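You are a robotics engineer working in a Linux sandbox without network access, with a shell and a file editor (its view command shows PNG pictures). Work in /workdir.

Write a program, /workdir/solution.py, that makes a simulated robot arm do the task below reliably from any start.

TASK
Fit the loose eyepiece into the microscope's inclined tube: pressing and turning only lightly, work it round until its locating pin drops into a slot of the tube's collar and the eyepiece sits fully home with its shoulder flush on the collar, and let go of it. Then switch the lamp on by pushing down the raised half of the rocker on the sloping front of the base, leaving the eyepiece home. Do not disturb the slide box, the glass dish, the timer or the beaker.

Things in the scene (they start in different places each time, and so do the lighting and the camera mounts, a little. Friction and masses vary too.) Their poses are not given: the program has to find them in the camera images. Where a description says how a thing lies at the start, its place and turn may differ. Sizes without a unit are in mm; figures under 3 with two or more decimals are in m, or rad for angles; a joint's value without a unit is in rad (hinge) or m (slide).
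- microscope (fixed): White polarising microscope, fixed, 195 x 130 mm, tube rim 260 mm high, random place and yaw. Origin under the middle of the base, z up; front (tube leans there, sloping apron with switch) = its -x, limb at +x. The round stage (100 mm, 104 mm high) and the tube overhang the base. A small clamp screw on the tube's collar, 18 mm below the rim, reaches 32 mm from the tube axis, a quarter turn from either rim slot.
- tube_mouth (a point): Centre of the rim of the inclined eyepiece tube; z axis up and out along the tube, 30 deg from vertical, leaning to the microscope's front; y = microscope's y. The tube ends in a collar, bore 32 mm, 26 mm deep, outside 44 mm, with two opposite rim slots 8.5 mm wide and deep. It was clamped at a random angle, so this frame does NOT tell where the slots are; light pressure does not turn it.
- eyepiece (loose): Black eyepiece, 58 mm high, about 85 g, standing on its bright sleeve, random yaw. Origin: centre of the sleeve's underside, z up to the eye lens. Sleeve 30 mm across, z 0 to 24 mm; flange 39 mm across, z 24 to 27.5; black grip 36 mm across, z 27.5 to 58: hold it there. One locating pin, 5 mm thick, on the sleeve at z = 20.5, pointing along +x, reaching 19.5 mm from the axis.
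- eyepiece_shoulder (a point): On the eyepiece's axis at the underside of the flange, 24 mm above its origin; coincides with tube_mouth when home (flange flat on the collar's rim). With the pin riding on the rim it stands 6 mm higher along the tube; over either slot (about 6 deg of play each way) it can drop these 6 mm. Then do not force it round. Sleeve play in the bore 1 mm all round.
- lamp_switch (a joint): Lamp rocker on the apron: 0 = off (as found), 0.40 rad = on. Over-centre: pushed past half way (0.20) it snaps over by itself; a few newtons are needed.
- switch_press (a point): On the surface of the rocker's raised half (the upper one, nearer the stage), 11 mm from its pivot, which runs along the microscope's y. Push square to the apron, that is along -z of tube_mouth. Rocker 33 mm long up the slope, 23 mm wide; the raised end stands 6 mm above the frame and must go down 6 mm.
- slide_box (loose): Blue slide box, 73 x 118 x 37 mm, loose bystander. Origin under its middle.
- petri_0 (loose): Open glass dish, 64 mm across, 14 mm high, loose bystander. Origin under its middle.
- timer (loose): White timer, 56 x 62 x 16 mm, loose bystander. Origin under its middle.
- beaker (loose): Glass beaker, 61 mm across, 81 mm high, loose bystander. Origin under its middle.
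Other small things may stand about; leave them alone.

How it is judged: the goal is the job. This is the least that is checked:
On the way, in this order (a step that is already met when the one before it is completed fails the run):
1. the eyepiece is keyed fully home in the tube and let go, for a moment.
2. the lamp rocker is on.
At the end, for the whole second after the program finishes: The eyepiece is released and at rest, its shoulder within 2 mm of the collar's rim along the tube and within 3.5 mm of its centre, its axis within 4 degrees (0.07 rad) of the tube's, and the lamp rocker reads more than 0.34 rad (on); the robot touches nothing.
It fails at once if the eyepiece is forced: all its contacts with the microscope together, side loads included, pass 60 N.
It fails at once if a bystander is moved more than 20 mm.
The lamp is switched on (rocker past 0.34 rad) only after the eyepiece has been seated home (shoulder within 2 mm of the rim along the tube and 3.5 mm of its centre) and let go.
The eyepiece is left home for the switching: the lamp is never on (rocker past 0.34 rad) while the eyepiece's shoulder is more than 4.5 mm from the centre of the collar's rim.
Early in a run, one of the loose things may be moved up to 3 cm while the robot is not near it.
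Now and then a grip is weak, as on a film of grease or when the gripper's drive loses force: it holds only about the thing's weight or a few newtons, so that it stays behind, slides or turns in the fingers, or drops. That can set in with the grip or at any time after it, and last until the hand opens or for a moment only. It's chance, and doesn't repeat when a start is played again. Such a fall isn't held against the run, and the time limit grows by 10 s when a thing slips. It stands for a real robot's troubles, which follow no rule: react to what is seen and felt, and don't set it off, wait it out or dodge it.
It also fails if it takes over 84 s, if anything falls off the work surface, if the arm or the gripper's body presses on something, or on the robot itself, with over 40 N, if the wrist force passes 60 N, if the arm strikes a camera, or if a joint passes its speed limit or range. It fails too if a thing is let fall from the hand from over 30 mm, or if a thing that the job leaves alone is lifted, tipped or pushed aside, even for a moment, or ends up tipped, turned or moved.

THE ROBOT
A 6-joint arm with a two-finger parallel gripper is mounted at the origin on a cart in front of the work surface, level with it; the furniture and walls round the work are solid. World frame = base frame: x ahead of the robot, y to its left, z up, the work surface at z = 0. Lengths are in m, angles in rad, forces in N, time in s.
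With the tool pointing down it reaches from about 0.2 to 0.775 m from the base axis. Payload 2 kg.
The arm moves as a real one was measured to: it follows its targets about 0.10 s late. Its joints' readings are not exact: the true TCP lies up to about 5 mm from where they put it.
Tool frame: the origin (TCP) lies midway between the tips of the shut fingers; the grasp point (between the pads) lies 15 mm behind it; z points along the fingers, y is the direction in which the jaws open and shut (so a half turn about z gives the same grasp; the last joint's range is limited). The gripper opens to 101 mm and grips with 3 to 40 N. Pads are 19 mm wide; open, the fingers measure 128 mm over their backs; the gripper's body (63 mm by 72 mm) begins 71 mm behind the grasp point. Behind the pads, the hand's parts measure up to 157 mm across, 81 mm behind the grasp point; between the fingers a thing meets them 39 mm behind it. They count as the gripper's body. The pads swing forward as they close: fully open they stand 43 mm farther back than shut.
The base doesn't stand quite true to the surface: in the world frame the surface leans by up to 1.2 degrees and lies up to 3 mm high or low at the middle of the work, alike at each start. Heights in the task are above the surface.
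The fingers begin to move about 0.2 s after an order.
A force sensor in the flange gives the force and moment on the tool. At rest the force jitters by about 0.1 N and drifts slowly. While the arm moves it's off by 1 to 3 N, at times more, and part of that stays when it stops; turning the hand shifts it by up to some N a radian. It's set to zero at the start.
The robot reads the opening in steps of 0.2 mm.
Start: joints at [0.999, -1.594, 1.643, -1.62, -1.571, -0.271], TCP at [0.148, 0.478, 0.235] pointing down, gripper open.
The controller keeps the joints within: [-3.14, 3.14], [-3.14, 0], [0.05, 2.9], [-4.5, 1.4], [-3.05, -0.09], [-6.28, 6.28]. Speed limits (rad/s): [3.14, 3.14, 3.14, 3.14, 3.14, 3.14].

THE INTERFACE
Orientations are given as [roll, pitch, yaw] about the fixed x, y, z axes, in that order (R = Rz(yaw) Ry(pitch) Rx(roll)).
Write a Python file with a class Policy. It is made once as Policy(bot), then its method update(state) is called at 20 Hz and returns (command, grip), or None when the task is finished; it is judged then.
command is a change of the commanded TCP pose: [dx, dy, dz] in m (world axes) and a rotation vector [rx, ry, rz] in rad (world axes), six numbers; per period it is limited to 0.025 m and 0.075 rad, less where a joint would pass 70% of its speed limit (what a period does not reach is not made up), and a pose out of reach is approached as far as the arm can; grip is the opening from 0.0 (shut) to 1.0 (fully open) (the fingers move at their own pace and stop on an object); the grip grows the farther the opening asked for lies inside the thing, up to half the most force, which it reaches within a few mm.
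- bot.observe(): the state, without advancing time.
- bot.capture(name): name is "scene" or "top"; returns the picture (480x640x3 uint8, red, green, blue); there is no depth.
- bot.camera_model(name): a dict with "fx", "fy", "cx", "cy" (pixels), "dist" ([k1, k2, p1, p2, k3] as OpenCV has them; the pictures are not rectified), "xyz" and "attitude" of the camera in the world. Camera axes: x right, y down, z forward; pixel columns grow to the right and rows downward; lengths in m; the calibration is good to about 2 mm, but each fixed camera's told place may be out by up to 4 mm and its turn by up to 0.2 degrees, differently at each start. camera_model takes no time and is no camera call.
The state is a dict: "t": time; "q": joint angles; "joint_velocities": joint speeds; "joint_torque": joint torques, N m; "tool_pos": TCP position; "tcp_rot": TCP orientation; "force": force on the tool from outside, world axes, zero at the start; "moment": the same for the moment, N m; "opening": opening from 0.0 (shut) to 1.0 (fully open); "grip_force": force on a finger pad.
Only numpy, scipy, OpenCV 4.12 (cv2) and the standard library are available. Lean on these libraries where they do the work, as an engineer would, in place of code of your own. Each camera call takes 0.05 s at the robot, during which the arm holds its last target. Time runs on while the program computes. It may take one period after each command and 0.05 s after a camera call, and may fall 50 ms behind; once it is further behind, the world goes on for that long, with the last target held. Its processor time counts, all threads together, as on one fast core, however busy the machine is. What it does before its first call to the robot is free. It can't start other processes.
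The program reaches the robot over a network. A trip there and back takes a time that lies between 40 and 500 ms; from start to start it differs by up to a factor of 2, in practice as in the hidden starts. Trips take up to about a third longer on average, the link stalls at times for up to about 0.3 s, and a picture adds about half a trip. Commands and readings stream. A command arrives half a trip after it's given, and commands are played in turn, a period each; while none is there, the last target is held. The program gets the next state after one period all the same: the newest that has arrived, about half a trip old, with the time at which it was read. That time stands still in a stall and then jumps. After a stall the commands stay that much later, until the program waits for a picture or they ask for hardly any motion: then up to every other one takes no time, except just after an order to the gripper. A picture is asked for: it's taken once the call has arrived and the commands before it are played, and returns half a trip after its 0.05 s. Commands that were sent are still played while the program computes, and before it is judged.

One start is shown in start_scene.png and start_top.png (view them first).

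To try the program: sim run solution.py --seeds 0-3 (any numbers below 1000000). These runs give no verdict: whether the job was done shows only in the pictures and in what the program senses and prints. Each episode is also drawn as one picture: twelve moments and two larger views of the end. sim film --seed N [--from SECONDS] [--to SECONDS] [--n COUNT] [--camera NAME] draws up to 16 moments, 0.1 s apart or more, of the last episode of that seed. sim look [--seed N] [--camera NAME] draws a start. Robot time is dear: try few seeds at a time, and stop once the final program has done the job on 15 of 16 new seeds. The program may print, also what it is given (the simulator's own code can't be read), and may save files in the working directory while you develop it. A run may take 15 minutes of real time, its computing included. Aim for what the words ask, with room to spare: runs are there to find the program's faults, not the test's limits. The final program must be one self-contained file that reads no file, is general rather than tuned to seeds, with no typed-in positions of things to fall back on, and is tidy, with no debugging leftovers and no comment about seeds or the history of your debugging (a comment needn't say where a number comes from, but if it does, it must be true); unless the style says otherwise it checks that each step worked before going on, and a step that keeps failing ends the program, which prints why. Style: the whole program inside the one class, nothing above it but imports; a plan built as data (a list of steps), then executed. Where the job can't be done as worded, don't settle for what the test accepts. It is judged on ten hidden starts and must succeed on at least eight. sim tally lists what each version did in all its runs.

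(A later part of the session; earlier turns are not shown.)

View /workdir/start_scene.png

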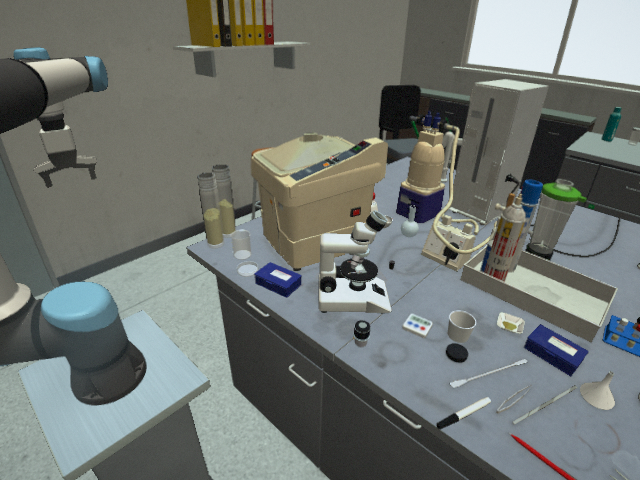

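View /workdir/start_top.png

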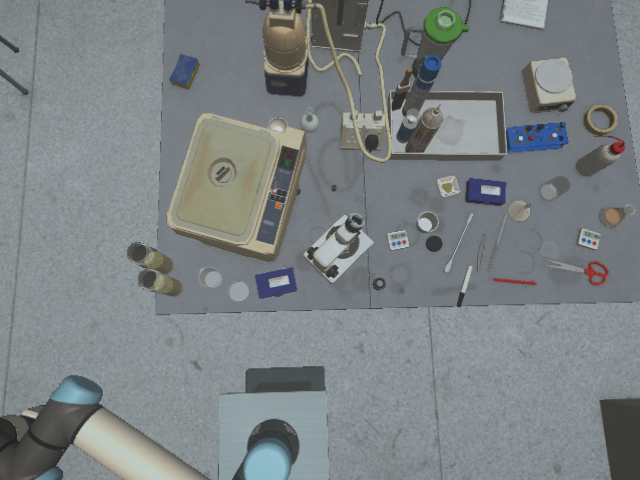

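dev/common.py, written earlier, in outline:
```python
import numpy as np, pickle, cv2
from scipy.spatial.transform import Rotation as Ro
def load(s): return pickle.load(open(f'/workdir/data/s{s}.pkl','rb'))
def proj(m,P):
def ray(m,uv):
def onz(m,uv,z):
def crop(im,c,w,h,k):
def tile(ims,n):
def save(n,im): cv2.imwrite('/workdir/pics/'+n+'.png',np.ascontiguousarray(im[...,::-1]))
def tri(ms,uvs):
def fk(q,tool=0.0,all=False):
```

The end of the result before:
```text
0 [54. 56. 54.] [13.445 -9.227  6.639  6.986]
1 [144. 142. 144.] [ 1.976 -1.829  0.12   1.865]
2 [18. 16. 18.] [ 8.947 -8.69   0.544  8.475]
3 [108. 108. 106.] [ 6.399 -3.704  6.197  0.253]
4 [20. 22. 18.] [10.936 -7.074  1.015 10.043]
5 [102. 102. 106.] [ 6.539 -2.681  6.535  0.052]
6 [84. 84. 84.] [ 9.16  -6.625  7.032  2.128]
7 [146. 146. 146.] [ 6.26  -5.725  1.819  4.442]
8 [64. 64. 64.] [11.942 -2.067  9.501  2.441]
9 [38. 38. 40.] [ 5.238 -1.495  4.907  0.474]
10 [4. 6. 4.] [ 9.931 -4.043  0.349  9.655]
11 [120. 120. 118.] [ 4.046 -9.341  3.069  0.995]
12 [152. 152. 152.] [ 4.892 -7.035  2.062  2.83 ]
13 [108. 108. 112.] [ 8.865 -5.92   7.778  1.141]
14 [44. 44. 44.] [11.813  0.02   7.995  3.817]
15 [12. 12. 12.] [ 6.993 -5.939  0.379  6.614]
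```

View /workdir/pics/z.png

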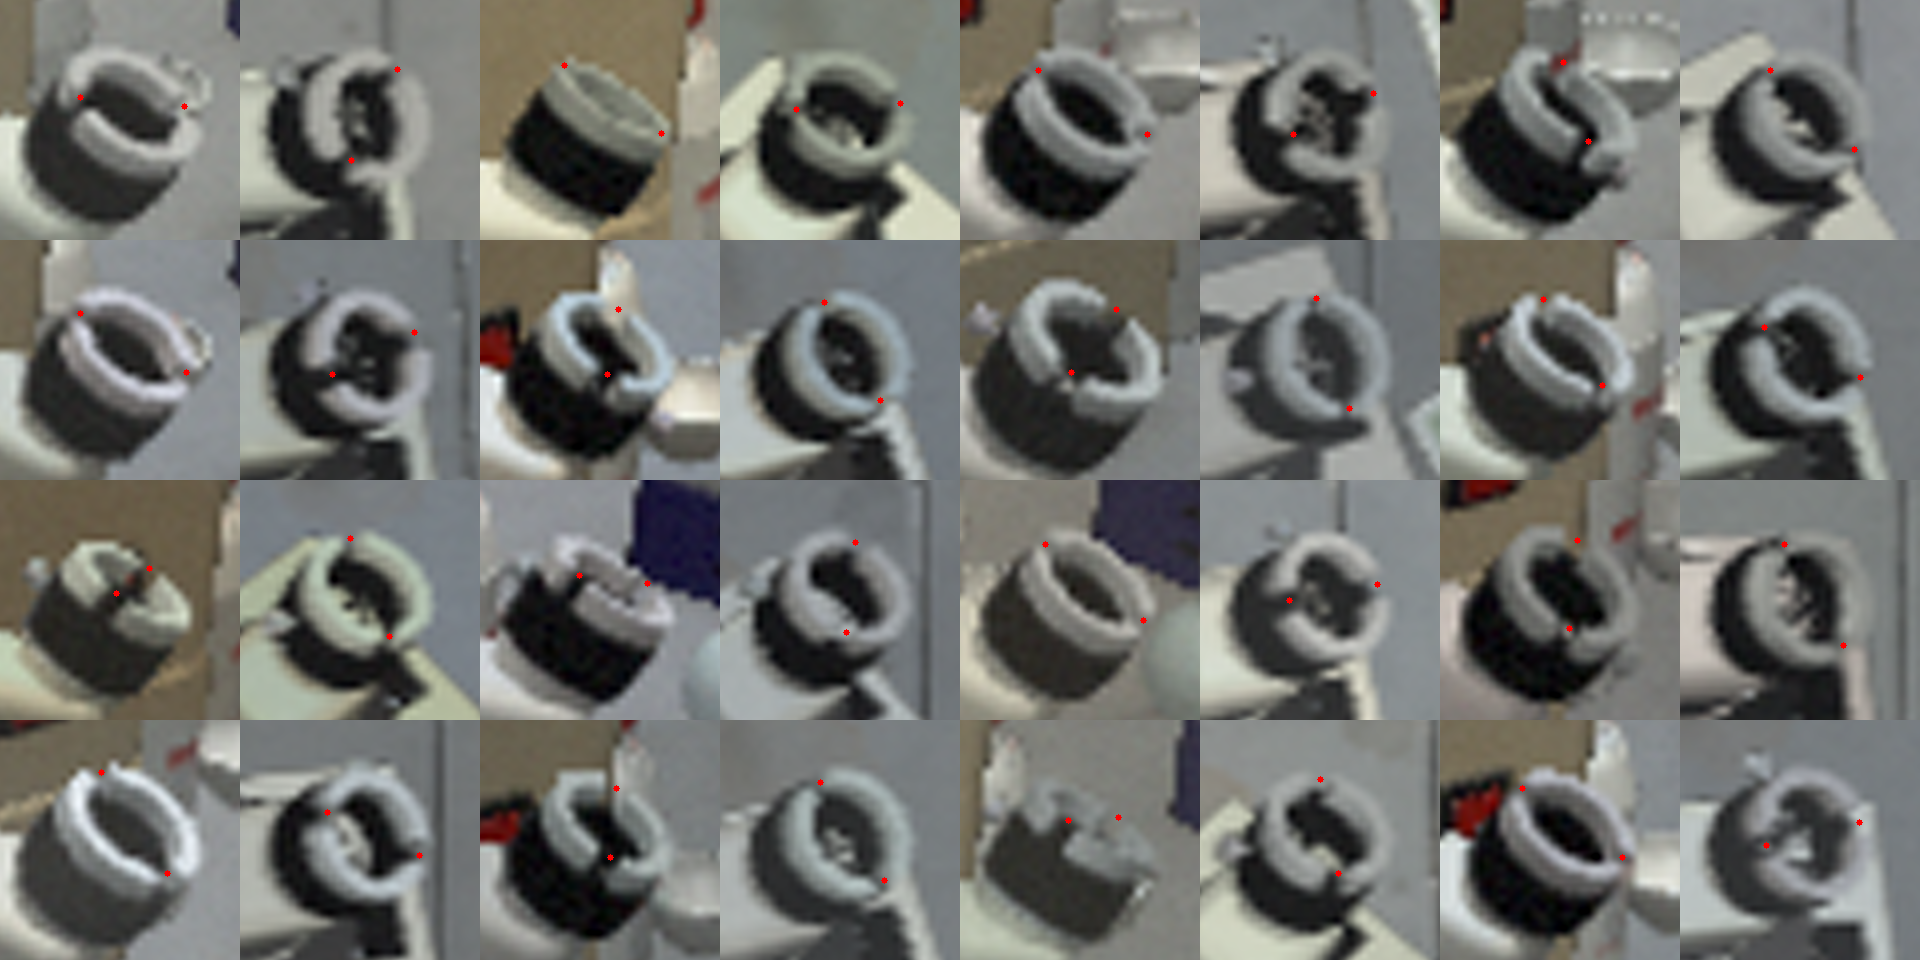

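```bash
cd /workdir; cat > solution.py <<'E'
import cv2
import numpy as np
from scipy.ndimage import gaussian_filter1d, map_coordinates, uniform_filter1d
from scipy.optimize import least_squares
from scipy.spatial import ConvexHull
from scipy.spatial.transform import Rotation, Slerp


class Policy:
    """Keys the eyepiece into the microscope's tube, then switches the lamp on.

    The arm often cannot reach far enough to line the hand up with the tube, so the
    eyepiece is gripped at a slant. A slanted hand can turn it only a little in the tube,
    so its pin is first turned on the bench to suit the slots seen in the collar.

    Poses are 4x4 matrices in m. Outline models of things are in mm.
    """

    PERIOD = 0.05
    CAMERAS = ("scene", "top")
    X, Y, Z = np.eye(3)

    # Arm and gripper.
    SHOULDER_HEIGHT, UPPER_ARM, FOREARM = 0.1625, 0.425, 0.3922
    WRIST_SIDE, WRIST_DROP, WRIST_TO_TCP = 0.1333, 0.0997, 0.333
    REACH = 0.806                # shoulder to first wrist joint, elbow still a little bent
    FULL_OPENING = 0.101
    AROUND, SQUEEZE = 0.060, 0.025   # openings asked for round the eyepiece and to hold it
    PAD_BEHIND_TCP = 0.0192      # middle of the pads when they hold the eyepiece
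    STIFFNESS = 13000.0          # N/m, hand against something rigid

    # Microscope, in its own frame.
    TUBE_LEAN = np.radians(30)
    MOUTH = np.array([-0.0527, 0.0, 0.260])
    ROCKER_PIVOT = np.array([-0.0690, 0.0, 0.0325])

    # Eyepiece. A "height" is that of its shoulder over the rim, along the tube.
    SHOULDER = 0.024
    PIN_ON_RIM = 0.006
    HOVER = 0.036

    class Setback(Exception):
        """A step did not work; `resume` names the step to go on with."""

        def __init__(self, reason, resume):
            super().__init__(reason)
            self.resume = resume

    # ------------------------------------------------------------------ the plan

    def __init__(self, bot):
        self.bot = bot
        # (name, action, step that follows)
        self.plan = [
            ("survey", self.survey, "approach"),
            ("approach", self.approach, "centre"),
            ("centre", self.centre, "turn pin"),
            ("turn pin", self.turn_pin, "pick"),
            ("pick", self.pick, "carry"),
            ("carry", self.carry, "sight"),
            ("sight", self.sight, "enter"),
            ("enter", self.enter, "key"),
            ("key", self.key, "let go"),
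            ("let go", self.let_go, "switch on"),
            ("switch on", self.switch_on, "withdraw"),
            ("withdraw", self.withdraw, None),
        ]
        self.build_models()
        self.state = None
        self.target = None
        self.grip = 1.0
        self.holding = False
        self.shift = np.zeros(3)     # where the cameras see the hand, less where the arm puts it
        self.script = self.execute()

    def update(self, state):
        self.state = state
        command = next(self.script, None)
        return None if command is None else (command, self.grip)

    def execute(self):
        self.target = self.tool_pose()
        steps = {name: (action, following) for name, action, following in self.plan}
        failures = dict.fromkeys(steps, 0)
        name = self.plan[0][0]
        while name is not None:
            self.step = name
            action, following = steps[name]
            try:
                yield from action()
                name = following
            except self.Setback as setback:
                failures[name] += 1
                print(f"{self.state['t']:.1f} s, {name}: {setback}")
                if failures[name] >= 3 or setback.resume not in steps:
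                    print(f"Giving up at '{name}': {setback}")
                    return
                name = setback.resume
        print(f"{self.state['t']:.1f} s: eyepiece home, lamp on")

    # ------------------------------------------------------------------ steps

    def survey(self):
        """Find the microscope, its slots and the eyepiece, and choose how to hold it."""
        yield from self.wait(self.PERIOD)
        self.cameras = {name: self.camera(name) for name in self.CAMERAS}
        self.background = {name: self.bot.capture(name).astype(np.float32) for name in self.CAMERAS}
        views = [self.view(name, self.background[name]) for name in self.CAMERAS]
        self.find_microscope(views)
        self.slot = self.find_slot(views)
        self.find_eyepiece(views)
        self.choose_hold()
        here = self.target[:3, 3]
        there = self.standing[:3, 3]
        start, end = np.arctan2(here[1], here[0]), np.arctan2(there[1], there[0])
        jaws = self.level_hand(self.sight_line() + np.pi / 2, there)
        turn = Slerp([0, 1], Rotation.from_matrix([self.target[:3, :3], jaws[:3, :3]]))
        sweep = [self.pose(turn(f).as_matrix(), 0.38 * self.heading(start + f * (end - start)) + 0.38 * self.Z)
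                 for f in (0.3, 0.55, 0.8)]
        self.grip = self.AROUND / self.FULL_OPENING
        yield from self.move(*sweep, self.moved(jaws, 0.30 * self.Z), self.moved(jaws, 0.10 * self.Z), speed=0.45)

    def approach(self):
        """Look again from close by, as the eyepiece may have been moved, and go down round it."""
        view = self.look("scene")
        self.track_eyepiece(view, 0.04)
        self.pin = self.find_pin([(view, self.moved(self.standing, -self.scene_bias))])
        hand = self.level_hand(self.sight_line() + np.pi / 2, self.standing[:3, 3])
        yield from self.move(self.moved(hand, 0.06 * self.Z), hand, speed=0.12)

    def centre(self):
        """Close the jaws on it in two directions, which brings it onto the hand's axis."""
        yield from self.close(0.034)
        yield from self.open(self.AROUND)
        yield from self.move(self.level_hand(self.sight_line(), self.standing[:3, 3]))
        yield from self.close(self.SQUEEZE)
        self.require_grip("approach")

    def turn_pin(self):
        """Turn the eyepiece just off the bench until its pin will meet a slot."""
        spot = self.standing[:3, 3]
        lift = 0.002 * self.Z
        yield from self.move(self.moved(self.target, lift), settle=False)
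        for angle in (np.pi, np.pi / 2, np.pi):
            if self.pin is not None:
                break
            yield from self.spin(spot, angle * np.sign(self.state["q"][5]))
            view = self.look("scene")
            seen, _ = self.fit_in_jaws(view, self.moved(self.standing, lift - self.scene_bias))
            self.pin = self.find_pin([(view, seen)])
        if self.pin is None:
            yield from self.open(self.AROUND)
            raise self.Setback("the pin is not to be seen", "approach")
        angle = self.wrap(self.lean_heading() + self.pin_in_hand - self.pin)
        if abs(self.state["q"][5] - angle) > 4.0:
            angle -= 2 * np.pi * np.sign(angle)
        yield from self.spin(spot, angle, settle=False)
        yield from self.move(self.moved(self.target, -lift))
        self.require_grip("approach")
        yield from self.open(self.AROUND)

    def pick(self):
        """Take the eyepiece at the chosen slant and lift it."""
        self.picked_at = self.pose(self.turn(self.Z, self.lean_heading()), self.standing[:3, 3])
        hand = self.nearer_half_turn(self.picked_at @ self.slanted_hold(self.slant))
        self.hold = np.linalg.inv(self.picked_at) @ hand
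        yield from self.move(hand)
        yield from self.close(self.SQUEEZE)
        self.require_grip("approach")
        self.holding = True
        yield from self.move(self.moved(hand, 0.05 * self.Z), speed=0.1, settle=False)

    def carry(self):
        """Bring it over the tube, with the jaws turned out of the top camera's way."""
        hover = self.hand_at(self.HOVER)
        towards_base = -self.unit(hover[:3, 3] * [1, 1, 0])
        shown = self.moved(hover, 0.03 * self.Z + 0.025 * towards_base)
        ray = shown[:3, :3].T @ (self.cameras["top"]["xyz"] - shown[:3, 3])
        angle = self.wrap(2 * np.arctan2(ray[1], ray[0])) / 2
        shown = shown @ self.pose(self.turn(self.Z, angle))
        yield from self.move(self.beside_tube(shown), shown, speed=0.25)

    def sight(self):
        """Measure the held eyepiece against the tube with both cameras."""
        shots = [(self.look(name), self.tool_pose()) for name in self.CAMERAS]
        yield from self.move(self.hand_at(self.HOVER), speed=0.1)
        shots += [(self.look(name), self.tool_pose()) for name in self.CAMERAS]
        self.fit_in_hand(shots)
        pin = self.find_pin([(view, self.moved(tool @ np.linalg.inv(self.hold), self.shift))
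                             for view, tool in shots])
        if pin is not None:
            self.twist += self.wrap(2 * (self.pin_in_hand - pin)) / 2
            self.pin_in_hand = pin
        print("pin", pin, self.twist)
        yield from self.move(self.hand_at(self.SHOULDER + 0.005), speed=0.05)

    def enter(self):
        """Feel the sleeve into the bore, trying places close by if it lands on the rim."""
        for offset in [(0, 0)] + [0.0015 * self.heading(a)[:2] for a in np.arange(6) * np.pi / 3]:
            self.offset = np.array(offset)
            yield from self.move(self.hand_at(self.SHOULDER + 0.0025), speed=0.02)
            touch = yield from self.feel(self.hand_at, self.SHOULDER + 0.0025, self.SHOULDER - 0.003)
            print("enter", offset, touch)
            if touch is None:
                return
            yield from self.move(self.hand_at(self.SHOULDER + 0.0025), speed=0.02, settle=False)
        raise self.Setback("the sleeve does not find the bore", "put back")

    def key(self):
        """Press lightly, and work the eyepiece round until the pin drops into the slot."""
        clear = self.PIN_ON_RIM + 0.0025
        aim = self.twist
        for angle in np.radians([0, 9, -9, 18, -18]):
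            self.twist = aim + angle
            yield from self.move(self.hand_at(clear), speed=0.015, turn_rate=0.4)
            touch = yield from self.feel(self.hand_at, clear, -0.003)
            print("key", angle, touch)
            if touch is None or touch < self.PIN_ON_RIM / 2:
                self.seated = touch
                return
            yield from self.move(self.hand_at(clear), speed=0.02, settle=False)
        raise self.Setback("the pin does not find a slot", "put back")

    def let_go(self):
        """Open wide, which also draws the pads back, and see that the eyepiece is home."""
        self.holding = False
        yield from self.open(self.FULL_OPENING)
        height = self.height_in_tube([self.look(name) for name in self.CAMERAS])
        print("home", height)

    def switch_on(self):
        """Push the rocker's raised half with the shut fingertips."""
        up_slope, across, normal = self.tube[:3, :3].T
        tip = self.microscope[:3, :3] @ self.ROCKER_PIVOT + self.microscope[:3, 3] + 0.017 * up_slope
        level = self.nearer_half_turn(self.pose(np.c_[-up_slope, across, -normal], tip - self.shift))

        def hand(height):
            return self.moved(level, height * normal)

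        side = across * np.sign(-across @ tip)
        away = self.moved(self.target, 0.012 * self.Z)
        high = self.reachable(self.moved(away, 0.12 * side))
        yield from self.move(away, high, speed=0.2, settle=False)
        self.grip = 0.0
        low = self.reachable(self.moved(hand(0.045), 0.11 * side))
        self.way_out = [hand(0.02), low]
        yield from self.move(low, hand(0.022), speed=0.25, settle=False)
        yield from self.move(hand(0.010), speed=0.05)
        touch = yield from self.feel(hand, 0.010, -0.010, force=10.0)
        print("switch", touch)
        yield from self.move(hand(0.010), speed=0.05)

    def withdraw(self):
        yield from self.move(*self.way_out, speed=0.15)

    # ------------------------------------------------------------------ choosing poses

    def slanted_hold(self, slant):
        """The hand in the eyepiece's frame, leaning towards +x, the pads clear of the flange."""
        back = np.array([np.sin(slant), 0.0, np.cos(slant)])
        pads = (0.0325 + 0.015 * np.cos(slant) + 0.0095 * np.sin(slant)) * self.Z
        return self.pose(np.c_[np.cross(self.Y, -back), self.Y, -back], pads - self.PAD_BEHIND_TCP * back)

    def hand_at(self, height):
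        """The hand's pose that holds the eyepiece on the tube's axis at this height."""
        eyepiece = self.pose(self.turn(self.Z, self.twist), [*self.offset, height - self.SHOULDER])
        return self.moved(self.tube @ eyepiece @ self.hold, -self.shift)

    def choose_hold(self):
        """The least slant that reaches the tube and leaves it in sight of both cameras."""
        self.offset = np.zeros(2)
        mouth = self.tube[:3, 3]
        bearings = [self.tube[:3, :3].T @ (self.cameras[name]["xyz"] - mouth) for name in self.CAMERAS]
        scene, top = (np.arctan2(b[1], b[0]) for b in bearings)
        options = []
        for slant in np.radians(np.arange(0, 36, 5)):
            self.hold = self.slanted_hold(slant)
            for twist in scene + np.radians(np.arange(-105, 46, 15)):
                stretch = []
                for self.twist, height in ((twist - 0.35, 0.008), (twist + 0.35, 0.008), (twist, self.HOVER)):
                    reach, joints = self.arm(self.hand_at(height))
                    stretch.append(reach - self.REACH)
                view = min(self.sight_clearance(mouth + 0.03 * self.Z, name, joints) for name in self.CAMERAS)
                cost = 1000 * max(*stretch, 0) + 30 * max(0.03 - view, 0) + slant + 0.1 * abs(twist - scene)
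                options.append((cost, slant, twist, max(stretch), view))
        _, self.slant, self.twist, stretch, view = min(options)
        print("hold", np.degrees([self.slant, self.twist, scene, top]), stretch, view)
        if stretch > 0.006:
            raise self.Setback("the tube is out of reach", None)
        facing = np.angle(np.exp(1j * scene) + np.exp(1j * top))
        slot = facing + self.wrap(2 * (self.slot - facing)) / 2
        self.pin_in_hand = slot - self.twist

    def arm(self, hand):
        """How far the arm stretches for a hand pose, and the points its links run through."""
        axis = hand[:3, 2]
        wrist = hand[:3, 3] - self.WRIST_TO_TCP * axis
        pan = np.arctan2(wrist[1], wrist[0]) - np.arcsin(self.WRIST_SIDE / np.hypot(*wrist[:2]))
        left = self.heading(pan + np.pi / 2)
        second = wrist - self.WRIST_DROP * self.unit(np.cross(axis, left))
        first = second - self.WRIST_SIDE * left
        span = first - self.SHOULDER_HEIGHT * self.Z
        reach = np.linalg.norm(span)
        along = (reach ** 2 + self.UPPER_ARM ** 2 - self.FOREARM ** 2) / (2 * reach)
        rise = np.sqrt(max(self.UPPER_ARM ** 2 - along ** 2, 0.0))
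        elbow = self.SHOULDER_HEIGHT * self.Z + (along * span + rise * np.cross(span, left)) / reach
        return reach, np.array([hand[:3, 3] - 0.12 * axis, wrist, second, first, elbow])

    def sight_clearance(self, point, name, joints):
        """Room between the arm's links and a camera's line of sight to a point."""
        links = np.linspace(joints[:-1], joints[1:], 8).reshape(-1, 3)
        ray = self.unit(self.cameras[name]["xyz"] - point)
        return np.linalg.norm(np.cross(links - point, ray), axis=1).min() - 0.05

    def reachable(self, hand):
        """The pose, with the wrist tipped towards the base as far as reach demands."""
        hinge = self.unit(np.cross(hand[:3, 3], self.Z))
        for _ in range(30):
            if self.arm(hand)[0] < self.REACH - 0.01:
                break
            hand = self.pose(self.turn(hinge, 0.03) @ hand[:3, :3], hand[:3, 3])
        return hand

    def beside_tube(self, over_tube):
        """A waypoint between the eyepiece's place on the bench and a pose over the tube."""
        out = self.unit((self.picked_at[:3, 3] - over_tube[:3, 3]) * [1, 1, 0])
        turn = Slerp([0, 1], Rotation.from_matrix([(self.picked_at @ self.hold)[:3, :3], over_tube[:3, :3]]))
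        return self.reachable(self.pose(turn(0.7).as_matrix(), over_tube[:3, 3] + 0.11 * out))

    def sight_line(self):
        """Heading from the standing eyepiece to the scene camera."""
        ray = self.cameras["scene"]["xyz"] - self.standing[:3, 3]
        return np.arctan2(ray[1], ray[0])

    def lean_heading(self):
        """The hand leans away from the microscope when it picks the eyepiece."""
        away = self.standing[:3, 3] - self.microscope[:3, 3]
        return np.arctan2(away[1], away[0])

    def level_hand(self, heading, spot):
        """An upright hand round the eyepiece standing at a spot, its x along a heading."""
        return self.nearer_half_turn(self.pose(self.turn(self.Z, heading), spot) @ self.slanted_hold(0.0))

    def nearer_half_turn(self, hand):
        """Of the two equal grasps, the one with less turning, keeping the last joint off its limits."""
        def cost(option):
            turn = Rotation.from_matrix(self.target[:3, :3].T @ option[:3, :3]).as_rotvec()[2]
            return abs(turn) + 2 * max(abs(self.state["q"][5] + turn) - 2.5, 0)
        return min(hand, hand @ self.pose(self.turn(self.Z, np.pi)), key=cost)

    # ------------------------------------------------------------------ motion

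    def tool_pose(self):
        return self.pose(Rotation.from_euler("xyz", self.state["tcp_rot"]).as_matrix(), self.state["tool_pos"])

    def opening(self):
        return self.state["opening"] * self.FULL_OPENING

    def command(self, pose):
        """One period: send the hand to a pose, and watch that a held eyepiece stays held."""
        turn = Rotation.from_matrix(pose[:3, :3] @ self.target[:3, :3].T).as_rotvec()
        step = np.r_[pose[:3, 3] - self.target[:3, 3], turn]
        self.target = pose
        yield step
        if self.holding and self.opening() < 0.030:
            self.holding = False
            raise self.Setback("the eyepiece slipped out of the fingers", "find again")

    def wait(self, seconds):
        for _ in range(round(seconds / self.PERIOD)):
            yield from self.command(self.target)

    def move(self, *poses, speed=0.2, turn_rate=1.4, settle=True):
        """Pass through the poses with rounded corners and eased ends."""
        keys = [self.target, *poses]
        knots = np.arange(len(keys))
        fine = np.linspace(0, len(poses), 6 * len(poses) + 1)
        places = np.array([key[:3, 3] for key in keys])
        turns = Slerp(knots, Rotation.from_matrix([key[:3, :3] for key in keys]))

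        def along(s):
            return np.transpose([np.interp(s, knots, axis) for axis in places.T]), turns(s)

        points, rotations = along(fine)
        reach = np.array([self.arm(self.pose(r, p))[0] for r, p in zip(rotations.as_matrix(), points)])
        elbow = 2 * np.arccos(np.minimum(reach / (self.UPPER_ARM + self.FOREARM), 1.0))
        times = np.max([np.linalg.norm(np.diff(points, axis=0), axis=1) / speed,
                        (rotations[1:] * rotations[:-1].inv()).magnitude() / turn_rate,
                        np.abs(np.diff(elbow)) / 1.3], axis=0)
        clock = np.r_[0, np.cumsum(times + 1e-6)]
        ease = int(np.clip(3 + 15 * speed, 3, 9)) | 1
        ticks = np.arange(-(ease // 2), np.ceil(clock[-1] / self.PERIOD) + ease // 2 + 1) * self.PERIOD
        points, rotations = along(np.interp(ticks, clock, fine))
        quats = rotations.as_quat()
        quats[1:] *= np.cumprod(np.sign(np.sum(quats[1:] * quats[:-1], axis=1)))[:, None]
        smooth = uniform_filter1d(np.c_[points, quats], ease, axis=0, mode="nearest")[1:]
        for row in smooth:
            yield from self.command(self.pose(Rotation.from_quat(row[3:]).as_matrix(), row[:3]))
        if settle:
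            yield from self.settle()

    def settle(self):
        """Wait until the arm has come to rest on its target; make up what it fell short by."""
        goal = self.target
        for _ in range(3):
            for _ in range(30):
                error = np.linalg.inv(goal) @ self.tool_pose()
                if (np.linalg.norm(error[:3, 3]) < 0.0012
                        and Rotation.from_matrix(error[:3, :3]).magnitude() < 0.006
                        and np.abs(self.state["joint_velocities"]).max() < 0.015):
                    return
                yield from self.command(goal)
            self.target = self.tool_pose()
            yield from self.move(goal, speed=0.03, turn_rate=0.3, settle=False)
        raise self.Setback("the arm does not get to its target", None)

    def spin(self, spot, angle, settle=True):
        """Turn the hand about the vertical through a spot."""
        about = self.pose(point=spot)
        yield from self.move(*(about @ self.pose(self.turn(self.Z, angle * f)) @ np.linalg.inv(about) @ self.target
                               for f in (1 / 3, 2 / 3, 1)), settle=settle)

    def feel(self, hand, start, stop, force=4.0):
        """Creep along the tube's axis from one height to another until something pushes back.

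        The command never leads the last position read by much, so however late the readings
        are, the force stays small. Returns the height of the touch, or None.
        """
        axis = self.tube[:3, 2]
        rest = []
        for _ in range(3):
            yield from self.command(hand(start))
            rest.append([self.state["force"] @ axis, self.state["tool_pos"] @ axis])
        idle, top = np.mean(rest, axis=0)
        height = start
        while True:
            push = self.state["force"] @ axis - idle
            reached = start + self.state["tool_pos"] @ axis - top
            if push > force:
                return reached + push / self.STIFFNESS / 2
            if reached < stop:
                return None
            height = min(height, max(height - 0.0002, reached - 0.0009 - max(push, 0) / self.STIFFNESS / 2))
            yield from self.command(hand(height))

    def open(self, width):
        self.grip = width / self.FULL_OPENING
        for _ in range(50):
            if self.opening() > width - 0.004:
                return
            yield from self.command(self.target)
        raise self.Setback("the gripper does not open", None)

    def close(self, width):
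        """Close gently, so as not to knock the eyepiece, and wait for the fingers to stop."""
        for asked in np.arange(self.opening(), width, -0.003):
            self.grip = asked / self.FULL_OPENING
            yield from self.command(self.target)
        self.grip = width / self.FULL_OPENING
        readings = []
        for _ in range(40):
            yield from self.command(self.target)
            readings.append(self.opening())
            if len(readings) > 2 and readings[-1] < 0.040 and np.ptp(readings[-3:]) < 0.0003:
                return

    def require_grip(self, resume):
        if not 0.033 < self.opening() < 0.038:
            raise self.Setback(f"the jaws stopped at {1000 * self.opening():.1f} mm", resume)

    # ------------------------------------------------------------------ finding things

    def camera(self, name):
        model = self.bot.camera_model(name)
        return {"xyz": np.array(model["xyz"]), "rot": Rotation.from_euler("xyz", model["attitude"]).as_matrix(),
                "focal": np.array([model["fx"], model["fy"]]), "centre": np.array([model["cx"], model["cy"]]),
                "dist": np.array(model["dist"])}

    def view(self, name, picture):
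        return {"name": name, "camera": self.cameras[name], "colour": picture, "grey": picture.mean(axis=2),
                "change": np.abs(picture - self.background[name]).mean(axis=2)}

    def look(self, name):
        return self.view(name, self.bot.capture(name).astype(np.float32))

    def find_microscope(self, views):
        """Fit the microscope's outline, and shift the top camera to agree with the scene camera."""
        spot, yaw = self.search(views, self.microscope_marks, np.radians(np.arange(0, 360, 6)))

        def place(x, index):
            pose = self.pose(Rotation.from_euler("zyx", [yaw + x[3], x[4], x[5]]).as_matrix(), spot + x[:3])
            return self.moved(pose, index * np.r_[x[6:], 0])

        spread = [0.02, 0.02, 0.006, 0.2, 0.01, 0.01, 0.005, 0.005]
        x, quality = self.fit(views, lambda index: self.microscope_parts, place, spread, ranges=(4, 3, 2, 1.5))
        print("microscope", spot + x[:3], yaw + x[3], x[4:], quality)
        if quality < 0.4:
            raise self.Setback("the microscope is not to be seen", "survey")
        self.cameras["top"]["xyz"] -= np.r_[x[6:], 0]
        self.microscope = place(x, 0)
        self.tube = self.microscope @ self.pose(self.turn(self.Y, -self.TUBE_LEAN), self.MOUTH)

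    def find_slot(self, views):
        """The slots' angle in the tube's frame: where the black collar shows through the grey rim."""
        angles = np.radians(np.arange(0, 180, 1.5))
        score = np.zeros(len(angles))
        half, size = 14, 29
        steps = (np.arange(3 * size) - 1) / 3 - half
        for view in views:
            camera = view["camera"]
            column, row = np.round(self.project(camera, self.tube[:3, 3])).astype(int)
            rays = self.rays(camera, np.dstack(np.meshgrid(steps + column, steps + row))) @ self.tube[:3, :3]
            eye = 1000 * (camera["xyz"] - self.tube[:3, 3]) @ self.tube[:3, :3]

            def cuts(heights):
                return eye[:2] + rays[:, None, :2] * ((heights - eye[2]) / rays[:, 2:])[..., None]

            def pixels(samples):
                return samples.reshape(size, 3, size, 3, -1).mean(axis=(1, 3)).reshape(size * size, -1)

            in_rim_layer = cuts(np.linspace(0, -8.5, 14))
            in_rim = np.abs(np.linalg.norm(in_rim_layer, axis=2) - 19) < 3
            black = np.linalg.norm(cuts(np.linspace(-8.5, -30, 20)), axis=2).min(axis=1) < 22
            hidden = in_rim.any(axis=1) & black
            off_slot = np.abs(in_rim_layer[hidden] @ [-np.sin(angles), np.cos(angles)]) > 4.25
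            bared = np.zeros((len(rays), len(angles)), np.float32)
            bared[hidden] = ~(off_slot & in_rim[hidden, :, None]).any(axis=1)
            bared, plain, rim = pixels(bared), pixels(black & ~hidden), pixels(in_rim.any(axis=1))
            patch = view["grey"][row - half:row + half + 1, column - half:column + half + 1].reshape(-1, 1)
            low, high = np.median(patch[plain > 0.9]), np.median(patch[rim > 0.9])
            darkness = np.clip((high - patch) / (high - low), 0, 1)
            score += np.sum(bared * (2 * (darkness - plain) - 0.85 * bared), axis=0)
        return angles[score.argmax()]

    def find_eyepiece(self, views):
        """Find it standing on the bench with both cameras, and note how the scene camera alone errs."""
        spot, _ = self.search(views, self.eyepiece_marks, [0.0])
        x, quality = self.fit(views, lambda index: self.eyepiece_parts, lambda x, index: self.pose(point=spot + x),
                              [0.01, 0.01, 0.005], scan=(0.006, 0.006, 0.006))
        print("eyepiece", spot + x, quality)
        if quality < 0.5:
            raise self.Setback("the eyepiece is not to be seen", "survey")
        self.standing = self.pose(point=(spot + x) * [1, 1, 0])
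        self.scene_bias = np.zeros(3)
        both = self.standing
        self.track_eyepiece(views[0], 0.012)
        self.scene_bias = both[:3, 3] - self.standing[:3, 3]
        self.standing = both

    def track_eyepiece(self, view, distance):
        """Update where the eyepiece stands from the scene camera alone."""
        seen = self.moved(self.standing, -self.scene_bias)
        x, quality = self.fit([view], lambda index: self.eyepiece_parts, lambda x, index: self.moved(seen, x),
                              [distance, distance, 1e-4], scan=(distance, distance, 0))
        print("track", x, quality)
        if quality < 0.5:
            raise self.Setback("the eyepiece is not standing where it was", "find again")
        self.standing = self.moved(self.standing, x * [1, 1, 0])

    def fit_in_jaws(self, view, expected):
        """The upright, held eyepiece as one camera sees it."""
        parts = self.held_parts(np.linalg.inv(self.standing) @ self.target, plain=True)
        x, quality = self.fit([view], lambda index: parts, lambda x, index: self.moved(expected, x),
                              [0.01, 0.01, 1e-4], scan=(0.012, 0.012, 0))
        print("jaws", x, quality)
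        return self.moved(expected, x), quality

    def fit_in_hand(self, shots):
        """Fit the arm's offset from the cameras and the eyepiece's place between the pads."""
        grasp = self.pose(point=0.045 * self.Z)

        def slipped(x):
            return grasp @ self.pose(self.turn(self.Y, x[5]), [x[3], 0, x[4]]) @ np.linalg.inv(grasp)

        nominal = [tool @ np.linalg.inv(self.hold) for _, tool in shots]
        parts = self.held_parts(self.hold)
        x, quality = self.fit([view for view, _ in shots], lambda index: parts,
                              lambda x, index: self.moved(nominal[index] @ slipped(x), x[:3]),
                              [0.006, 0.006, 0.006, 0.001, 0.003, 0.01], scan=(0.010, 0.010, 0.010))
        print("in hand", np.round(x * 1000, 2), quality)
        self.shift = x[:3]
        self.hold = np.linalg.inv(slipped(x)) @ self.hold

    def height_in_tube(self, views):
        """The released eyepiece's height in the tube, or None if it is not seen there."""
        home = self.tube @ self.pose(point=-self.SHOULDER * self.Z)
        x, quality = self.fit(views, lambda index: self.eyepiece_parts,
                              lambda x, index: self.moved(home, x), [0.01] * 3, scan=(0.008,) * 3)
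        print("in tube", x @ self.tube[:3, :3], quality)
        return x @ self.tube[:3, 2] if quality > 0.35 else None

    def find_pin(self, sightings):
        """The brass pin's angle in the eyepiece's frame from (view, pose) pairs, or None."""
        angles = np.radians(np.arange(360.0))
        outward = np.c_[np.cos(angles), np.sin(angles), 0 * angles]
        score = np.zeros(len(angles))
        for view, pose in sightings:
            points = (0.0183 * outward + 0.020 * self.Z) @ pose[:3, :3].T + pose[:3, 3]
            pixels = self.project(view["camera"], points)
            column, row = pixels.mean(axis=0).astype(int) - 16
            window = np.s_[row:row + 33, column:column + 33]
            warmth, before = (np.minimum(p[..., 0], 1.4 * p[..., 1]) - p[..., 2]
                              for p in (view["colour"][window], self.background[view["name"]][window]))
            usual = np.median(warmth)
            if pose[2, 3] > 0.1:
                usual = np.maximum(cv2.dilate(before, np.ones((3, 3))), 0)
            brass = cv2.GaussianBlur(np.maximum(warmth - usual - 8, 0), (0, 0), 0.8)
            eye = (view["camera"]["xyz"] - pose[:3, 3]) @ pose[:3, :3]
            facing = np.clip(outward @ self.unit(eye * [1, 1, 0]) + 0.3, 0, 0.4) / 0.4
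            score += facing * map_coordinates(brass, (pixels - [column, row]).T[::-1], order=3)
        print("pin score", score.max(), score.argmax())
        return angles[score.argmax()] if score.max() > 8 else None

    # ------------------------------------------------------------------ outline models

    def build_models(self):
        """Things as convex parts, each with the way its outline shows, and as marks for a rough search."""
        X, Y, Z = self.X, self.Y, self.Z
        tube = self.turn(Y, -self.TUBE_LEAN) @ Z
        mouth = 1000 * self.MOUTH
        base = np.vstack([self.prism([(92.4, 45.7), (-42.9, 45.7), (-96.1, 13.7)], 63.1),
                          self.prism([(92.4, 6), (-42.9, 6), (-96.1, 6)], 62)])
        self.microscope_parts = [
            self.solid(base, "white"),
            self.solid(self.prism([(90.3, 195.6), (-10, 195.6), (-25, 172), (89.3, 172)], 25.5), "white"),  # arm
            self.solid(self.prism([(52, 46), (92, 46), (92, 175), (52, 175)], 22)),  # limb
            self.solid(self.prism([(40, 46), (92, 46), (92, 108), (40, 108)], 32)),  # focus block
            self.solid(self.prism([(20, 190), (-35, 190), (-50, 218), (-10, 241), (18, 222)], 24)),  # head
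            self.solid(self.cylinder(-6 * X, Z, 108, 185, 25)),  # nosepiece
            self.solid(self.cylinder(-10.9 * X, Z, 100.4, 104, 50.2), "black"),  # stage
            self.solid(self.cylinder(-10.2 * X, Z, 46, 52, 22.7), "black"),  # lamp
            self.solid(self.cylinder(71.3 * X + 80 * Z, Y, 30.3, 45.5, 21.3), "black"),  # focus knobs
            self.solid(self.cylinder(71.3 * X + 80 * Z, -Y, 30.3, 45.5, 21.3), "black"),
            self.solid(self.prism([(-50.9, 41.2), (-85.6, 20.6), (-53, 44.9), (-86.6, 22.3)], 14.3), "black"),
            self.solid(self.cylinder(mouth, tube, -30, -9.2, 22.3), "black"),  # collar
            self.solid(self.cylinder(mouth, tube, -8, 0, 23.5)),  # rim
            self.arc(mouth - 9.2 * tube, tube, 20.9, "white", near=0.3),
            self.arc(mouth, tube, 15.4, "black", near=0.65),
            self.arc(mouth - 9.2 * tube, -tube, 17, "black", near=0.65),
        ]
        self.lens = self.arc(58 * Z, Z, 10, "white")
        self.eyepiece_parts = [self.solid(self.cylinder(0 * Z, Z, 27.5, 58, 17.6), "black"), self.lens]

        # (x, y, z, bright or dark, cameras that see it)
        scene, top, both = ("scene",), ("top",), self.CAMERAS
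        self.microscope_marks = [
            (-68, 0, 28, -1, scene), (-76, 0, 24, -1, scene), (-48, 0, 104, -1, scene), (-35, 28, 104, -1, scene),
            (-35, -28, 104, -1, scene), (-10, 40, 104, -1, both), (73, 42, 80, -1, both), (-38, 0, 240, -1, scene),
            (-50, 0, 260, -1, top), (-80, 45, 24, 1, both), (-80, -45, 24, 1, scene), (-50, 50, 35, 1, both),
            (-10, 55, 46, 1, scene), (30, 55, 46, 1, both), (70, 0, 196, 1, both), (35, 0, 196, 1, both)]
        ring = [self.heading(a)[:2] for a in np.arange(8) * np.pi / 4]
        self.eyepiece_marks = (3 * [(0, 0, 58, 1, both)] + 2 * [(0, 0, 30, -1, scene)]
                               + [(*14 * r, 58, -1, both) for r in ring] + [(*28 * r, 50, 1, top) for r in ring])

    def held_parts(self, hold, plain=False):
        """What shows of the eyepiece between the fingers, and the parts of the hand that hide it."""
        pad = [(x * w, y, -z) for w, y, z in [(11, 18, 2), (11, 28, 2), (13, 18, 40), (14, 42, 32)] for x in (-1, 1)]
        link = [(x * 15, y, -z) for y, z in [(18, 32), (42, 30), (0, 80), (32, 90)] for x in (-1, 1)]
        body = [(x * 22, y * 38, -z) for x in (-1, 1) for y in (-1, 1) for z in (78, 230)]
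        hand = [np.array(piece) * [1, side, 1] for piece in (pad, link) for side in (-1, 1)] + [np.array(body)]
        parts = [self.solid(piece @ hold[:3, :3].T + 1000 * hold[:3, 3]) for piece in hand]
        parts += [self.solid(self.cylinder(0 * self.Z, self.Z, 28, 57.5, 17)), self.lens,
                  self.arc(27.5 * self.Z, self.Z, 18, "black", near=0.4)]
        if not plain:
            parts += [self.solid(self.cylinder(0 * self.Z, self.Z, 0, 24, 15), "new"),
                      self.solid(self.cylinder(0 * self.Z, self.Z, 19, 27, 17))]
        return parts

    def circle(self, centre, axis, radius):
        first = self.unit(np.cross(axis, [1.0, 0.3, 0.2]))
        angles = np.arange(24)[:, None] * np.pi / 12
        return centre + radius * (np.cos(angles) * first + np.sin(angles) * np.cross(axis, first))

    def cylinder(self, origin, axis, start, end, radius):
        return np.vstack([self.circle(origin + h * axis, axis, radius) for h in (start, end)])

    @staticmethod
    def prism(profile, half_width):
        return np.array([(x, y, z) for x, z in profile for y in (-half_width, half_width)], float)

    @staticmethod
    def solid(corners, shows=None):
        """A convex part. It hides what is behind it, and its outline shows as "black", as "white"
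        (only between the first half of its corners) or as "new" against the first pictures."""
        return {"corners": corners / 1000, "shows": shows,
                "faces": np.unique(ConvexHull(corners / 1000).equations.round(6), axis=0)}

    def arc(self, centre, axis, radius, shows, near=-2.0):
        """A circle, "black" or "white" inside, of which only the side nearer the camera may count."""
        return {"corners": self.circle(centre, axis, radius) / 1000, "shows": shows, "axis": axis, "near": near}

    def outline(self, view, parts, pose):
        """Visible points of the parts' outlines, the image directions in which the picture should
        brighten there, and which of them are looked for in the picture of what has changed."""
        camera = view["camera"]
        eye = (camera["xyz"] - pose[:3, 3]) @ pose[:3, :3]
        found = []
        for part in parts:
            if part["shows"] is None:
                continue
            corners = part["corners"]
            pixels = self.project(camera, corners @ pose[:3, :3].T + pose[:3, 3])
            first = cv2.convexHull(pixels.astype(np.float32), returnPoints=False)[:, 0]
            second = np.roll(first, -1)
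            sides = pixels[second] - pixels[first]
            lengths = np.linalg.norm(sides, axis=1)
            ends = np.r_[0, np.cumsum(lengths)]
            stations = np.arange(0.01, ends[-1], 1.0)
            side = np.searchsorted(ends, stations) - 1
            share = ((stations - ends[side]) / lengths[side])[:, None]
            points = corners[first[side]] * (1 - share) + corners[second[side]] * share
            normals = sides[side, ::-1] * [1, -1] / lengths[side, None] * (1 if part["shows"] == "black" else -1)
            keep = np.ones(len(points), bool)
            if "axis" in part:
                centre, towards = corners.mean(axis=0), self.unit(eye - corners.mean(axis=0))
                upright = towards @ part["axis"]
                keep &= abs(upright) > 0.2 or part["near"] > 0
                level = self.unit(towards - upright * part["axis"]) * np.sign(upright)
                keep &= (points - centre) @ level > part["near"] * np.linalg.norm(corners[0] - centre)
            elif part["shows"] == "white":
                keep &= np.maximum(first, second)[side] < len(corners) // 2
            found.append((part, points[keep], normals[keep]))
        points, normals = (np.vstack([entry[k] for entry in found]) for k in (1, 2))
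        owners = np.repeat([id(part) for part, _, _ in found], [len(entry[1]) for entry in found])
        new = np.isin(owners, [id(part) for part in parts if part["shows"] == "new"])
        rays = self.unit(eye - points)
        visible = np.ones(len(points), bool)
        for part in parts:
            if "faces" in part:
                slope = rays @ part["faces"][:, :3].T + 1e-12
                cut = -(points @ part["faces"][:, :3].T + part["faces"][:, 3]) / slope
                enters, leaves = np.where(slope < 0, cut, -1).max(axis=1), np.where(slope > 0, cut, 9).min(axis=1)
                visible &= (np.maximum(enters, 0.001) >= leaves) | (owners == id(part))
        return points[visible], normals[visible], new[visible]

    # ------------------------------------------------------------------ image fitting

    def search(self, views, marks, yaws):
        """Rough place and yaw on the bench at which a pattern of bright and dark marks fits best."""
        cell, border = 0.004, 25
        grid = np.stack(np.meshgrid(np.arange(0.2, 0.9, cell), np.arange(-0.8, 0.5, cell), [0.0], indexing="ij"), -1)
        grid = grid[:, :, 0]
        layers = {}
        for view in views:
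            picture = np.log(cv2.GaussianBlur(view["grey"], (0, 0), 1) + 30)
            for z in {mark[2] for mark in marks if view["name"] in mark[4]}:
                pixels = self.project(view["camera"], grid + z / 1000 * self.Z).astype(np.float32)
                layers[view["name"], z] = cv2.remap(picture, pixels, None, cv2.INTER_LINEAR,
                                                    borderMode=cv2.BORDER_REPLICATE)
        inner = grid[border:-border, border:-border]
        best = []
        for yaw in yaws:
            shades = {1: [], -1: []}
            for x, y, z, shade, names in marks:
                i, j = border + np.round(self.turn(self.Z, yaw)[:2, :2] @ [x, y] / 1000 / cell).astype(int)
                shades[shade] += [layers[name, z][i:i + inner.shape[0], j:j + inner.shape[1]] for name in names]
            score = sum(shade * np.mean(found, axis=0) - 0.5 * np.std(found, axis=0)
                        for shade, found in shades.items())
            best.append((score.max(), yaw, inner.reshape(-1, 3)[score.argmax()]))
        _, yaw, spot = max(best, key=lambda entry: entry[0])
        return spot, yaw

    @staticmethod
    def sample(view, pixels, new):
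        """Picture values at pixels whose first axis runs over the outline's points."""
        values = np.empty(pixels.shape[:-1])
        for rows, picture in ((~new, view["grey"]), (new, view["change"])):
            values[rows] = map_coordinates(picture, np.moveaxis(pixels[rows], -1, 0)[::-1], order=1)
        return values

    def edges(self, view, pixels, normals, new, distance):
        """The edge near each outline point, and a weight that grows with its contrast."""
        steps = np.arange(-distance - 1.5, distance + 1.51, 0.25)
        profile = self.sample(view, pixels[:, None] + normals[:, None] * steps[:, None], new)
        slope = 4 * gaussian_filter1d(profile, 2, axis=1, order=1)
        rows = np.arange(len(pixels))[:, None]
        peak = 6 + np.argmax((slope * np.exp(-0.5 * (steps / distance) ** 2))[:, 6:-6], axis=1)
        for _ in range(3):
            peak += np.argmax(slope[rows, peak[:, None] + [-1, 0, 1]], axis=1) - 1
        before, top, after = slope[rows, peak[:, None] + [-1, 0, 1]].T
        offset = steps[peak] + 0.25 * np.clip((before - after) / np.minimum(2 * (before + after) - 4 * top, -1e-6),
                                              -1, 1)
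        return pixels + normals * offset[:, None], np.clip((top - 4) / 16, 0, 1) * (np.abs(offset) < distance)

    def fit(self, views, parts, place, spread, ranges=(2, 1.5, 1.5), scan=None):
        """Fit a model's outline to the edges in the views.

        place(x, index) is the model's pose in one view. x starts at zero, is expected to stay within
        `spread`, and begins with a shift in the world, which is first scanned over `scan` if given.
        Returns x and the share of the outline that lies on an edge.
        """
        spread = np.array(spread)
        x = np.zeros(len(spread))

        def pixels(x, index, points):
            pose = place(x, index)
            return self.project(views[index]["camera"], points @ pose[:3, :3].T + pose[:3, 3])

        def outlines():
            return [self.outline(view, parts(index), place(x, index)) for index, view in enumerate(views)]

        if scan is not None:
            shifts = np.stack(np.meshgrid(*(np.arange(-s, s + 1e-4, 0.002) for s in scan)), -1).reshape(-1, 3)
            score = np.zeros(len(shifts))
            for index, (points, normals, new) in enumerate(outlines()):
                camera, origin = views[index]["camera"], place(x, index)[:3, 3]
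                moved = pixels(x, index, points)[:, None] + self.project(camera, origin + shifts)
                moved -= self.project(camera, origin)
                outside, inside = (self.sample(views[index], moved + s * normals[:, None], new) for s in (1, -1))
                score += np.clip(outside - inside, -50, 50).sum(axis=0)
            x[:3] = shifts[score.argmax()]

        for distance in ranges:
            matches = [(points, normals, *self.edges(views[index], pixels(x, index, points), normals, new, distance))
                       for index, (points, normals, new) in enumerate(outlines())]
            weights = np.concatenate([match[3] for match in matches])

            def misses(x):
                return np.concatenate([np.sum((pixels(x, index, points) - found) * normals, axis=1)
                                       for index, (points, normals, found, _) in enumerate(matches)])

            x = least_squares(lambda x: np.r_[weights * misses(x), 0.5 * x / spread], x, loss="soft_l1",
                              f_scale=distance / 6, x_scale=spread, max_nfev=8).x
        return x, np.mean((weights > 0.3) & (np.abs(misses(x)) < 0.8)) if len(weights) else 0.0

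    # ------------------------------------------------------------------ geometry

    @staticmethod
    def project(camera, points):
        local = (points - camera["xyz"]) @ camera["rot"]
        x, y = local[..., 0] / local[..., 2], local[..., 1] / local[..., 2]
        k1, k2, p1, p2, k3 = camera["dist"]
        r2 = x * x + y * y
        radial = 1 + r2 * (k1 + r2 * (k2 + r2 * k3)) + 2 * (p1 * y + p2 * x)
        return np.stack([x * radial + p2 * r2, y * radial + p1 * r2], -1) * camera["focal"] + camera["centre"]

    @staticmethod
    def rays(camera, pixels):
        flat = cv2.undistortPoints(((pixels - camera["centre"]) / camera["focal"]).reshape(-1, 1, 2),
                                   np.eye(3), camera["dist"])[:, 0]
        return np.c_[flat, np.ones(len(flat))] @ camera["rot"].T

    @staticmethod
    def pose(rotation=np.eye(3), point=(0, 0, 0)):
        pose = np.eye(4)
        pose[:3, :3], pose[:3, 3] = rotation, point
        return pose

    def moved(self, pose, step):
        return self.pose(pose[:3, :3], pose[:3, 3] + step)

    @staticmethod
    def turn(axis, angle):
        return Rotation.from_rotvec(axis * angle).as_matrix()

    @staticmethod
    def heading(angle):
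        return np.array([np.cos(angle), np.sin(angle), 0.0])

    @staticmethod
    def unit(vectors):
        return vectors / np.linalg.norm(vectors, axis=-1, keepdims=True)

    @staticmethod
    def wrap(angle):
        return (angle + np.pi) % (2 * np.pi) - np.pi
E
python3 - <<'E'
import re
t=open('/workdir/solution.py').read()
t=t.replace("parts = self.held","parts = self.held").replace("lambda index: ","").replace("parts(index)","parts")
open('/workdir/solution.py','w').write(t)
E
cat > dev/off.py <<'E'
import sys,time;sys.path.insert(0,'/workdir')
from common import *
import solution
np.set_printoptions(precision=4,suppress=True,linewidth=170)
class Bot:
    def __init__(s,d):s.d=d
    def camera_model(s,n):return s.d[n+'_m']
    def capture(s,n):return s.d[n][0]
def surveyed(s):
    d=load(s) if isinstance(s,int) else s;P=solution.Policy(Bot(d));P.update(d['st']);P.update(d['st']);return P
if __name__=='__main__':
  for s in range(16):
    print('---',s);t=time.process_time();P=surveyed(s);print('slot',np.degrees(P.slot),time.process_time()-t)
    P.find_pin([(P.look('scene'),P.moved(P.standing,-P.scene_bias))])
E
cd dev; OMP_NUM_THREADS=1 python3 off.py
```

```text
--- 0
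microscope [ 0.5807 -0.2175  0.0022] 1.6612265406530355 [-0.     -0.0018  0.0035  0.0019] 0.8312387791741472
eyepiece [ 0.5136 -0.4971  0.0013] 0.9415584415584416
track [ 0.0012  0.0006 -0.    ] 0.9101123595505618
hold [ 0.     98.1435 98.1435 17.2396] -0.005168770236248732 0.04669184187493962
slot 54.0 1.631653675
pin score 0.0 0
--- 1
microscope [ 0.5819 -0.1501 -0.0006] 2.411230310430894 [-0.0085  0.0007 -0.0059  0.0037] 0.9054982817869416
eyepiece [ 0.4739 -0.274  -0.0009] 0.9788732394366197
track [-0.0009 -0.0005 -0.    ] 0.9876543209876543
hold [15.     50.1243 65.1243  9.3636] -0.008276112984596962 0.036189687803492965
slot 148.5 0.775665896
pin score 4.6448897095052454e-14 114
--- 2
microscope [ 0.5516 -0.2089 -0.0007] 1.7252813857242961 [-0.0032 -0.0009  0.0046 -0.0028] 0.8191304347826087
eyepiece [ 0.4529 -0.3412 -0.0002] 0.986013986013986
track [-0.0001 -0.0001 -0.    ] 0.9878048780487805
hold [ 0.     95.2892 95.2892 15.431 ] -0.020617602528960943 0.04532712816351618
slot 18.0 0.7612086060000003
pin score 0.00020254483388271183 159
--- 3
microscope [ 0.5437 -0.216  -0.0013] 2.1175530220862275 [-0.0057 -0.0054 -0.0011 -0.0055] 0.8825503355704698
eyepiece [ 0.4805 -0.3643 -0.0008] 0.993103448275862
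track [-0.0007 -0.0004 -0.    ] 0.9880952380952381
hold [10.     75.6035 75.6035  8.6235] -0.00799213144131894 0.04504733250389567
slot 109.50000000000001 0.7545951909999999
pin score 28.085378646850586 172
--- 4
microscope [ 0.6046 -0.1938 -0.0005] 1.711790397380086 [-0.0003 -0.0061 -0.0011  0.0026] 0.8230088495575221
eyepiece [ 0.4257 -0.3881 -0.0004] 0.9736842105263158
track [ 0.0001 -0.0004 -0.    ] 1.0
hold [ 5.     94.6837 94.6837 18.8716] -0.015369534936491513 0.04401267961885873
slot 19.5 0.8043371659999998
pin score 49.28415298461914 177
--- 5
microscope [ 0.5977 -0.1651  0.    ] 1.8777750598964187 [-0.0033 -0.004  -0.0003 -0.0018] 0.8614800759013282
eyepiece [ 0.4311 -0.4123  0.0001] 0.9741935483870968
track [ 0.0005 -0.0001 -0.    ] 0.989247311827957
hold [ 5.     88.3702 88.3702 18.3167] -0.006837584957302134 0.04484733075828427
slot 102.0 0.9426691420000006
pin score 8.254608154296875 236
--- 6
microscope [ 0.4725 -0.2147  0.0041] 1.9507444628417334 [-0.0063 -0.0036 -0.0018 -0.0036] 0.8991097922848664
eyepiece [ 0.5893 -0.3765  0.0046] 0.9858156028368794
track [ 0.0052  0.0019 -0.    ] 1.0
hold [ 0.     83.2862 83.2862  7.58  ] -0.036662366838353555 0.04432692129944052
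slot 84.0 0.8669276430000004
pin score 17.603334426879883 160
--- 7
microscope [ 0.5824 -0.1601  0.0009] 1.832870926123483 [-0.0047 -0.0037 -0.0008  0.0007] 0.8268551236749117
eyepiece [ 0.5078 -0.34    0.0012] 0.9929577464788732
track [ 0.0011  0.0009 -0.    ] 1.0
hold [ 0.     92.2972 92.2972 16.2451] -0.007825378510513792 0.044638948474992904
slot 145.5 0.7016404160000009
pin score 1.9585182066913444e-16 104
--- 8
microscope [ 0.5644 -0.1525  0.0024] 2.2810212159040364 [-0.0061 -0.0018 -0.0025  0.0011] 0.8583617747440273
eyepiece [ 0.5564 -0.4381  0.0023] 0.972027972027972
track [ 0.0024  0.0009 -0.    ] 0.9876543209876543
hold [10.     70.3966 70.3966 11.203 ] -0.0020037247789600476 0.04449426185817251
slot 64.5 0.6107389970000003
pin score 30.677637100219727 209
--- 9
microscope [ 0.6032 -0.2101  0.0031] 2.2721019522966706 [-0.0093  0.0011  0.0072 -0.001 ] 0.8700173310225303
eyepiece [ 0.4407 -0.4196  0.0029] 1.0
track [ 0.0027  0.001  -0.    ] 1.0
hold [20.     51.9446 66.9446 10.8043] -0.005099504876291516 0.03689335689189999
slot 39.0 0.7130659730000009
pin score 42.783756256103516 222
--- 10
microscope [ 0.6118 -0.2185  0.0018] 1.7702763762500504 [-0.0019 -0.0035 -0.0035 -0.0009] 0.8468809073724007
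eyepiece [ 0.5849 -0.3964  0.0008] 0.9928571428571429
track [ 0.0012  0.0003 -0.    ] 1.0
hold [10.     90.6555 90.6555 17.9132] -0.007661566181843216 0.04596154689504786
slot 3.0000000000000004 0.6531956559999994
pin score 26.424793243408203 253
--- 11
microscope [ 0.5379 -0.1948 -0.0014] 1.6750536797646975 [ 0.0011 -0.0048 -0.0021 -0.0012] 0.8484848484848485
eyepiece [ 0.5367 -0.4023 -0.001 ] 0.9930555555555556
track [-0.0009 -0.0004 -0.    ] 1.0
hold [ 0.     97.0826 97.0826 16.2362] -0.043890320089216006 0.04342414581846059
slot 119.99999999999999 0.6984461370000012
pin score 20.105316162109375 147
--- 12
microscope [ 0.5374 -0.2053 -0.0022] 1.7919371070866283 [-0.0067 -0.0043  0.0001  0.0027] 0.8509212730318257
eyepiece [ 0.4382 -0.483  -0.0024] 0.9810126582278481
track [-0.0017 -0.0008 -0.    ] 0.96875
hold [ 0.     91.5416 91.5416 13.7587] -0.02472502395424414 0.04423927472464459
slot 151.5 0.6522620259999989
pin score 37.298919677734375 233
--- 13
microscope [ 0.604  -0.1622  0.0012] 1.8579782896936206 [-0.0046 -0.0042  0.005   0.001 ] 0.8587360594795539
eyepiece [ 0.4649 -0.421  -0.0006] 0.9801324503311258
track [-0.0007 -0.     -0.    ] 0.9772727272727273
hold [ 5.     90.2058 90.2058 18.7137] -0.006749083312000748 0.042868624032768754
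slot 108.0 0.8181002639999999
pin score 0.016589812204784633 103
--- 14
microscope [ 0.5964 -0.2013  0.0015] 2.3970965532020316 [-0.0065 -0.0008 -0.0024  0.0005] 0.8784246575342466
eyepiece [ 0.507  -0.4015  0.0005] 0.9932432432432432
track [ 0.0004  0.0003 -0.    ] 1.0
hold [20.     48.0819 63.0819  8.8048] -0.0011604126593466324 0.03601956195778698
slot 43.5 0.7130075649999998
pin score 0.0 0
--- 15
microscope [ 0.586  -0.1685 -0.0018] 1.6850560420129943 [ 0.0004 -0.0054  0.0015  0.0034] 0.8499095840867993
eyepiece [ 0.4382 -0.4801 -0.0033] 1.0
track [-0.003 -0.001 -0.   ] 0.9893617021276596
hold [ 0.     98.8492 98.8492 21.061 ] -0.02522361527638106 0.041288147239052886
slot 12.000000000000002 0.769344899
pin score 11.377508163452148 280
```

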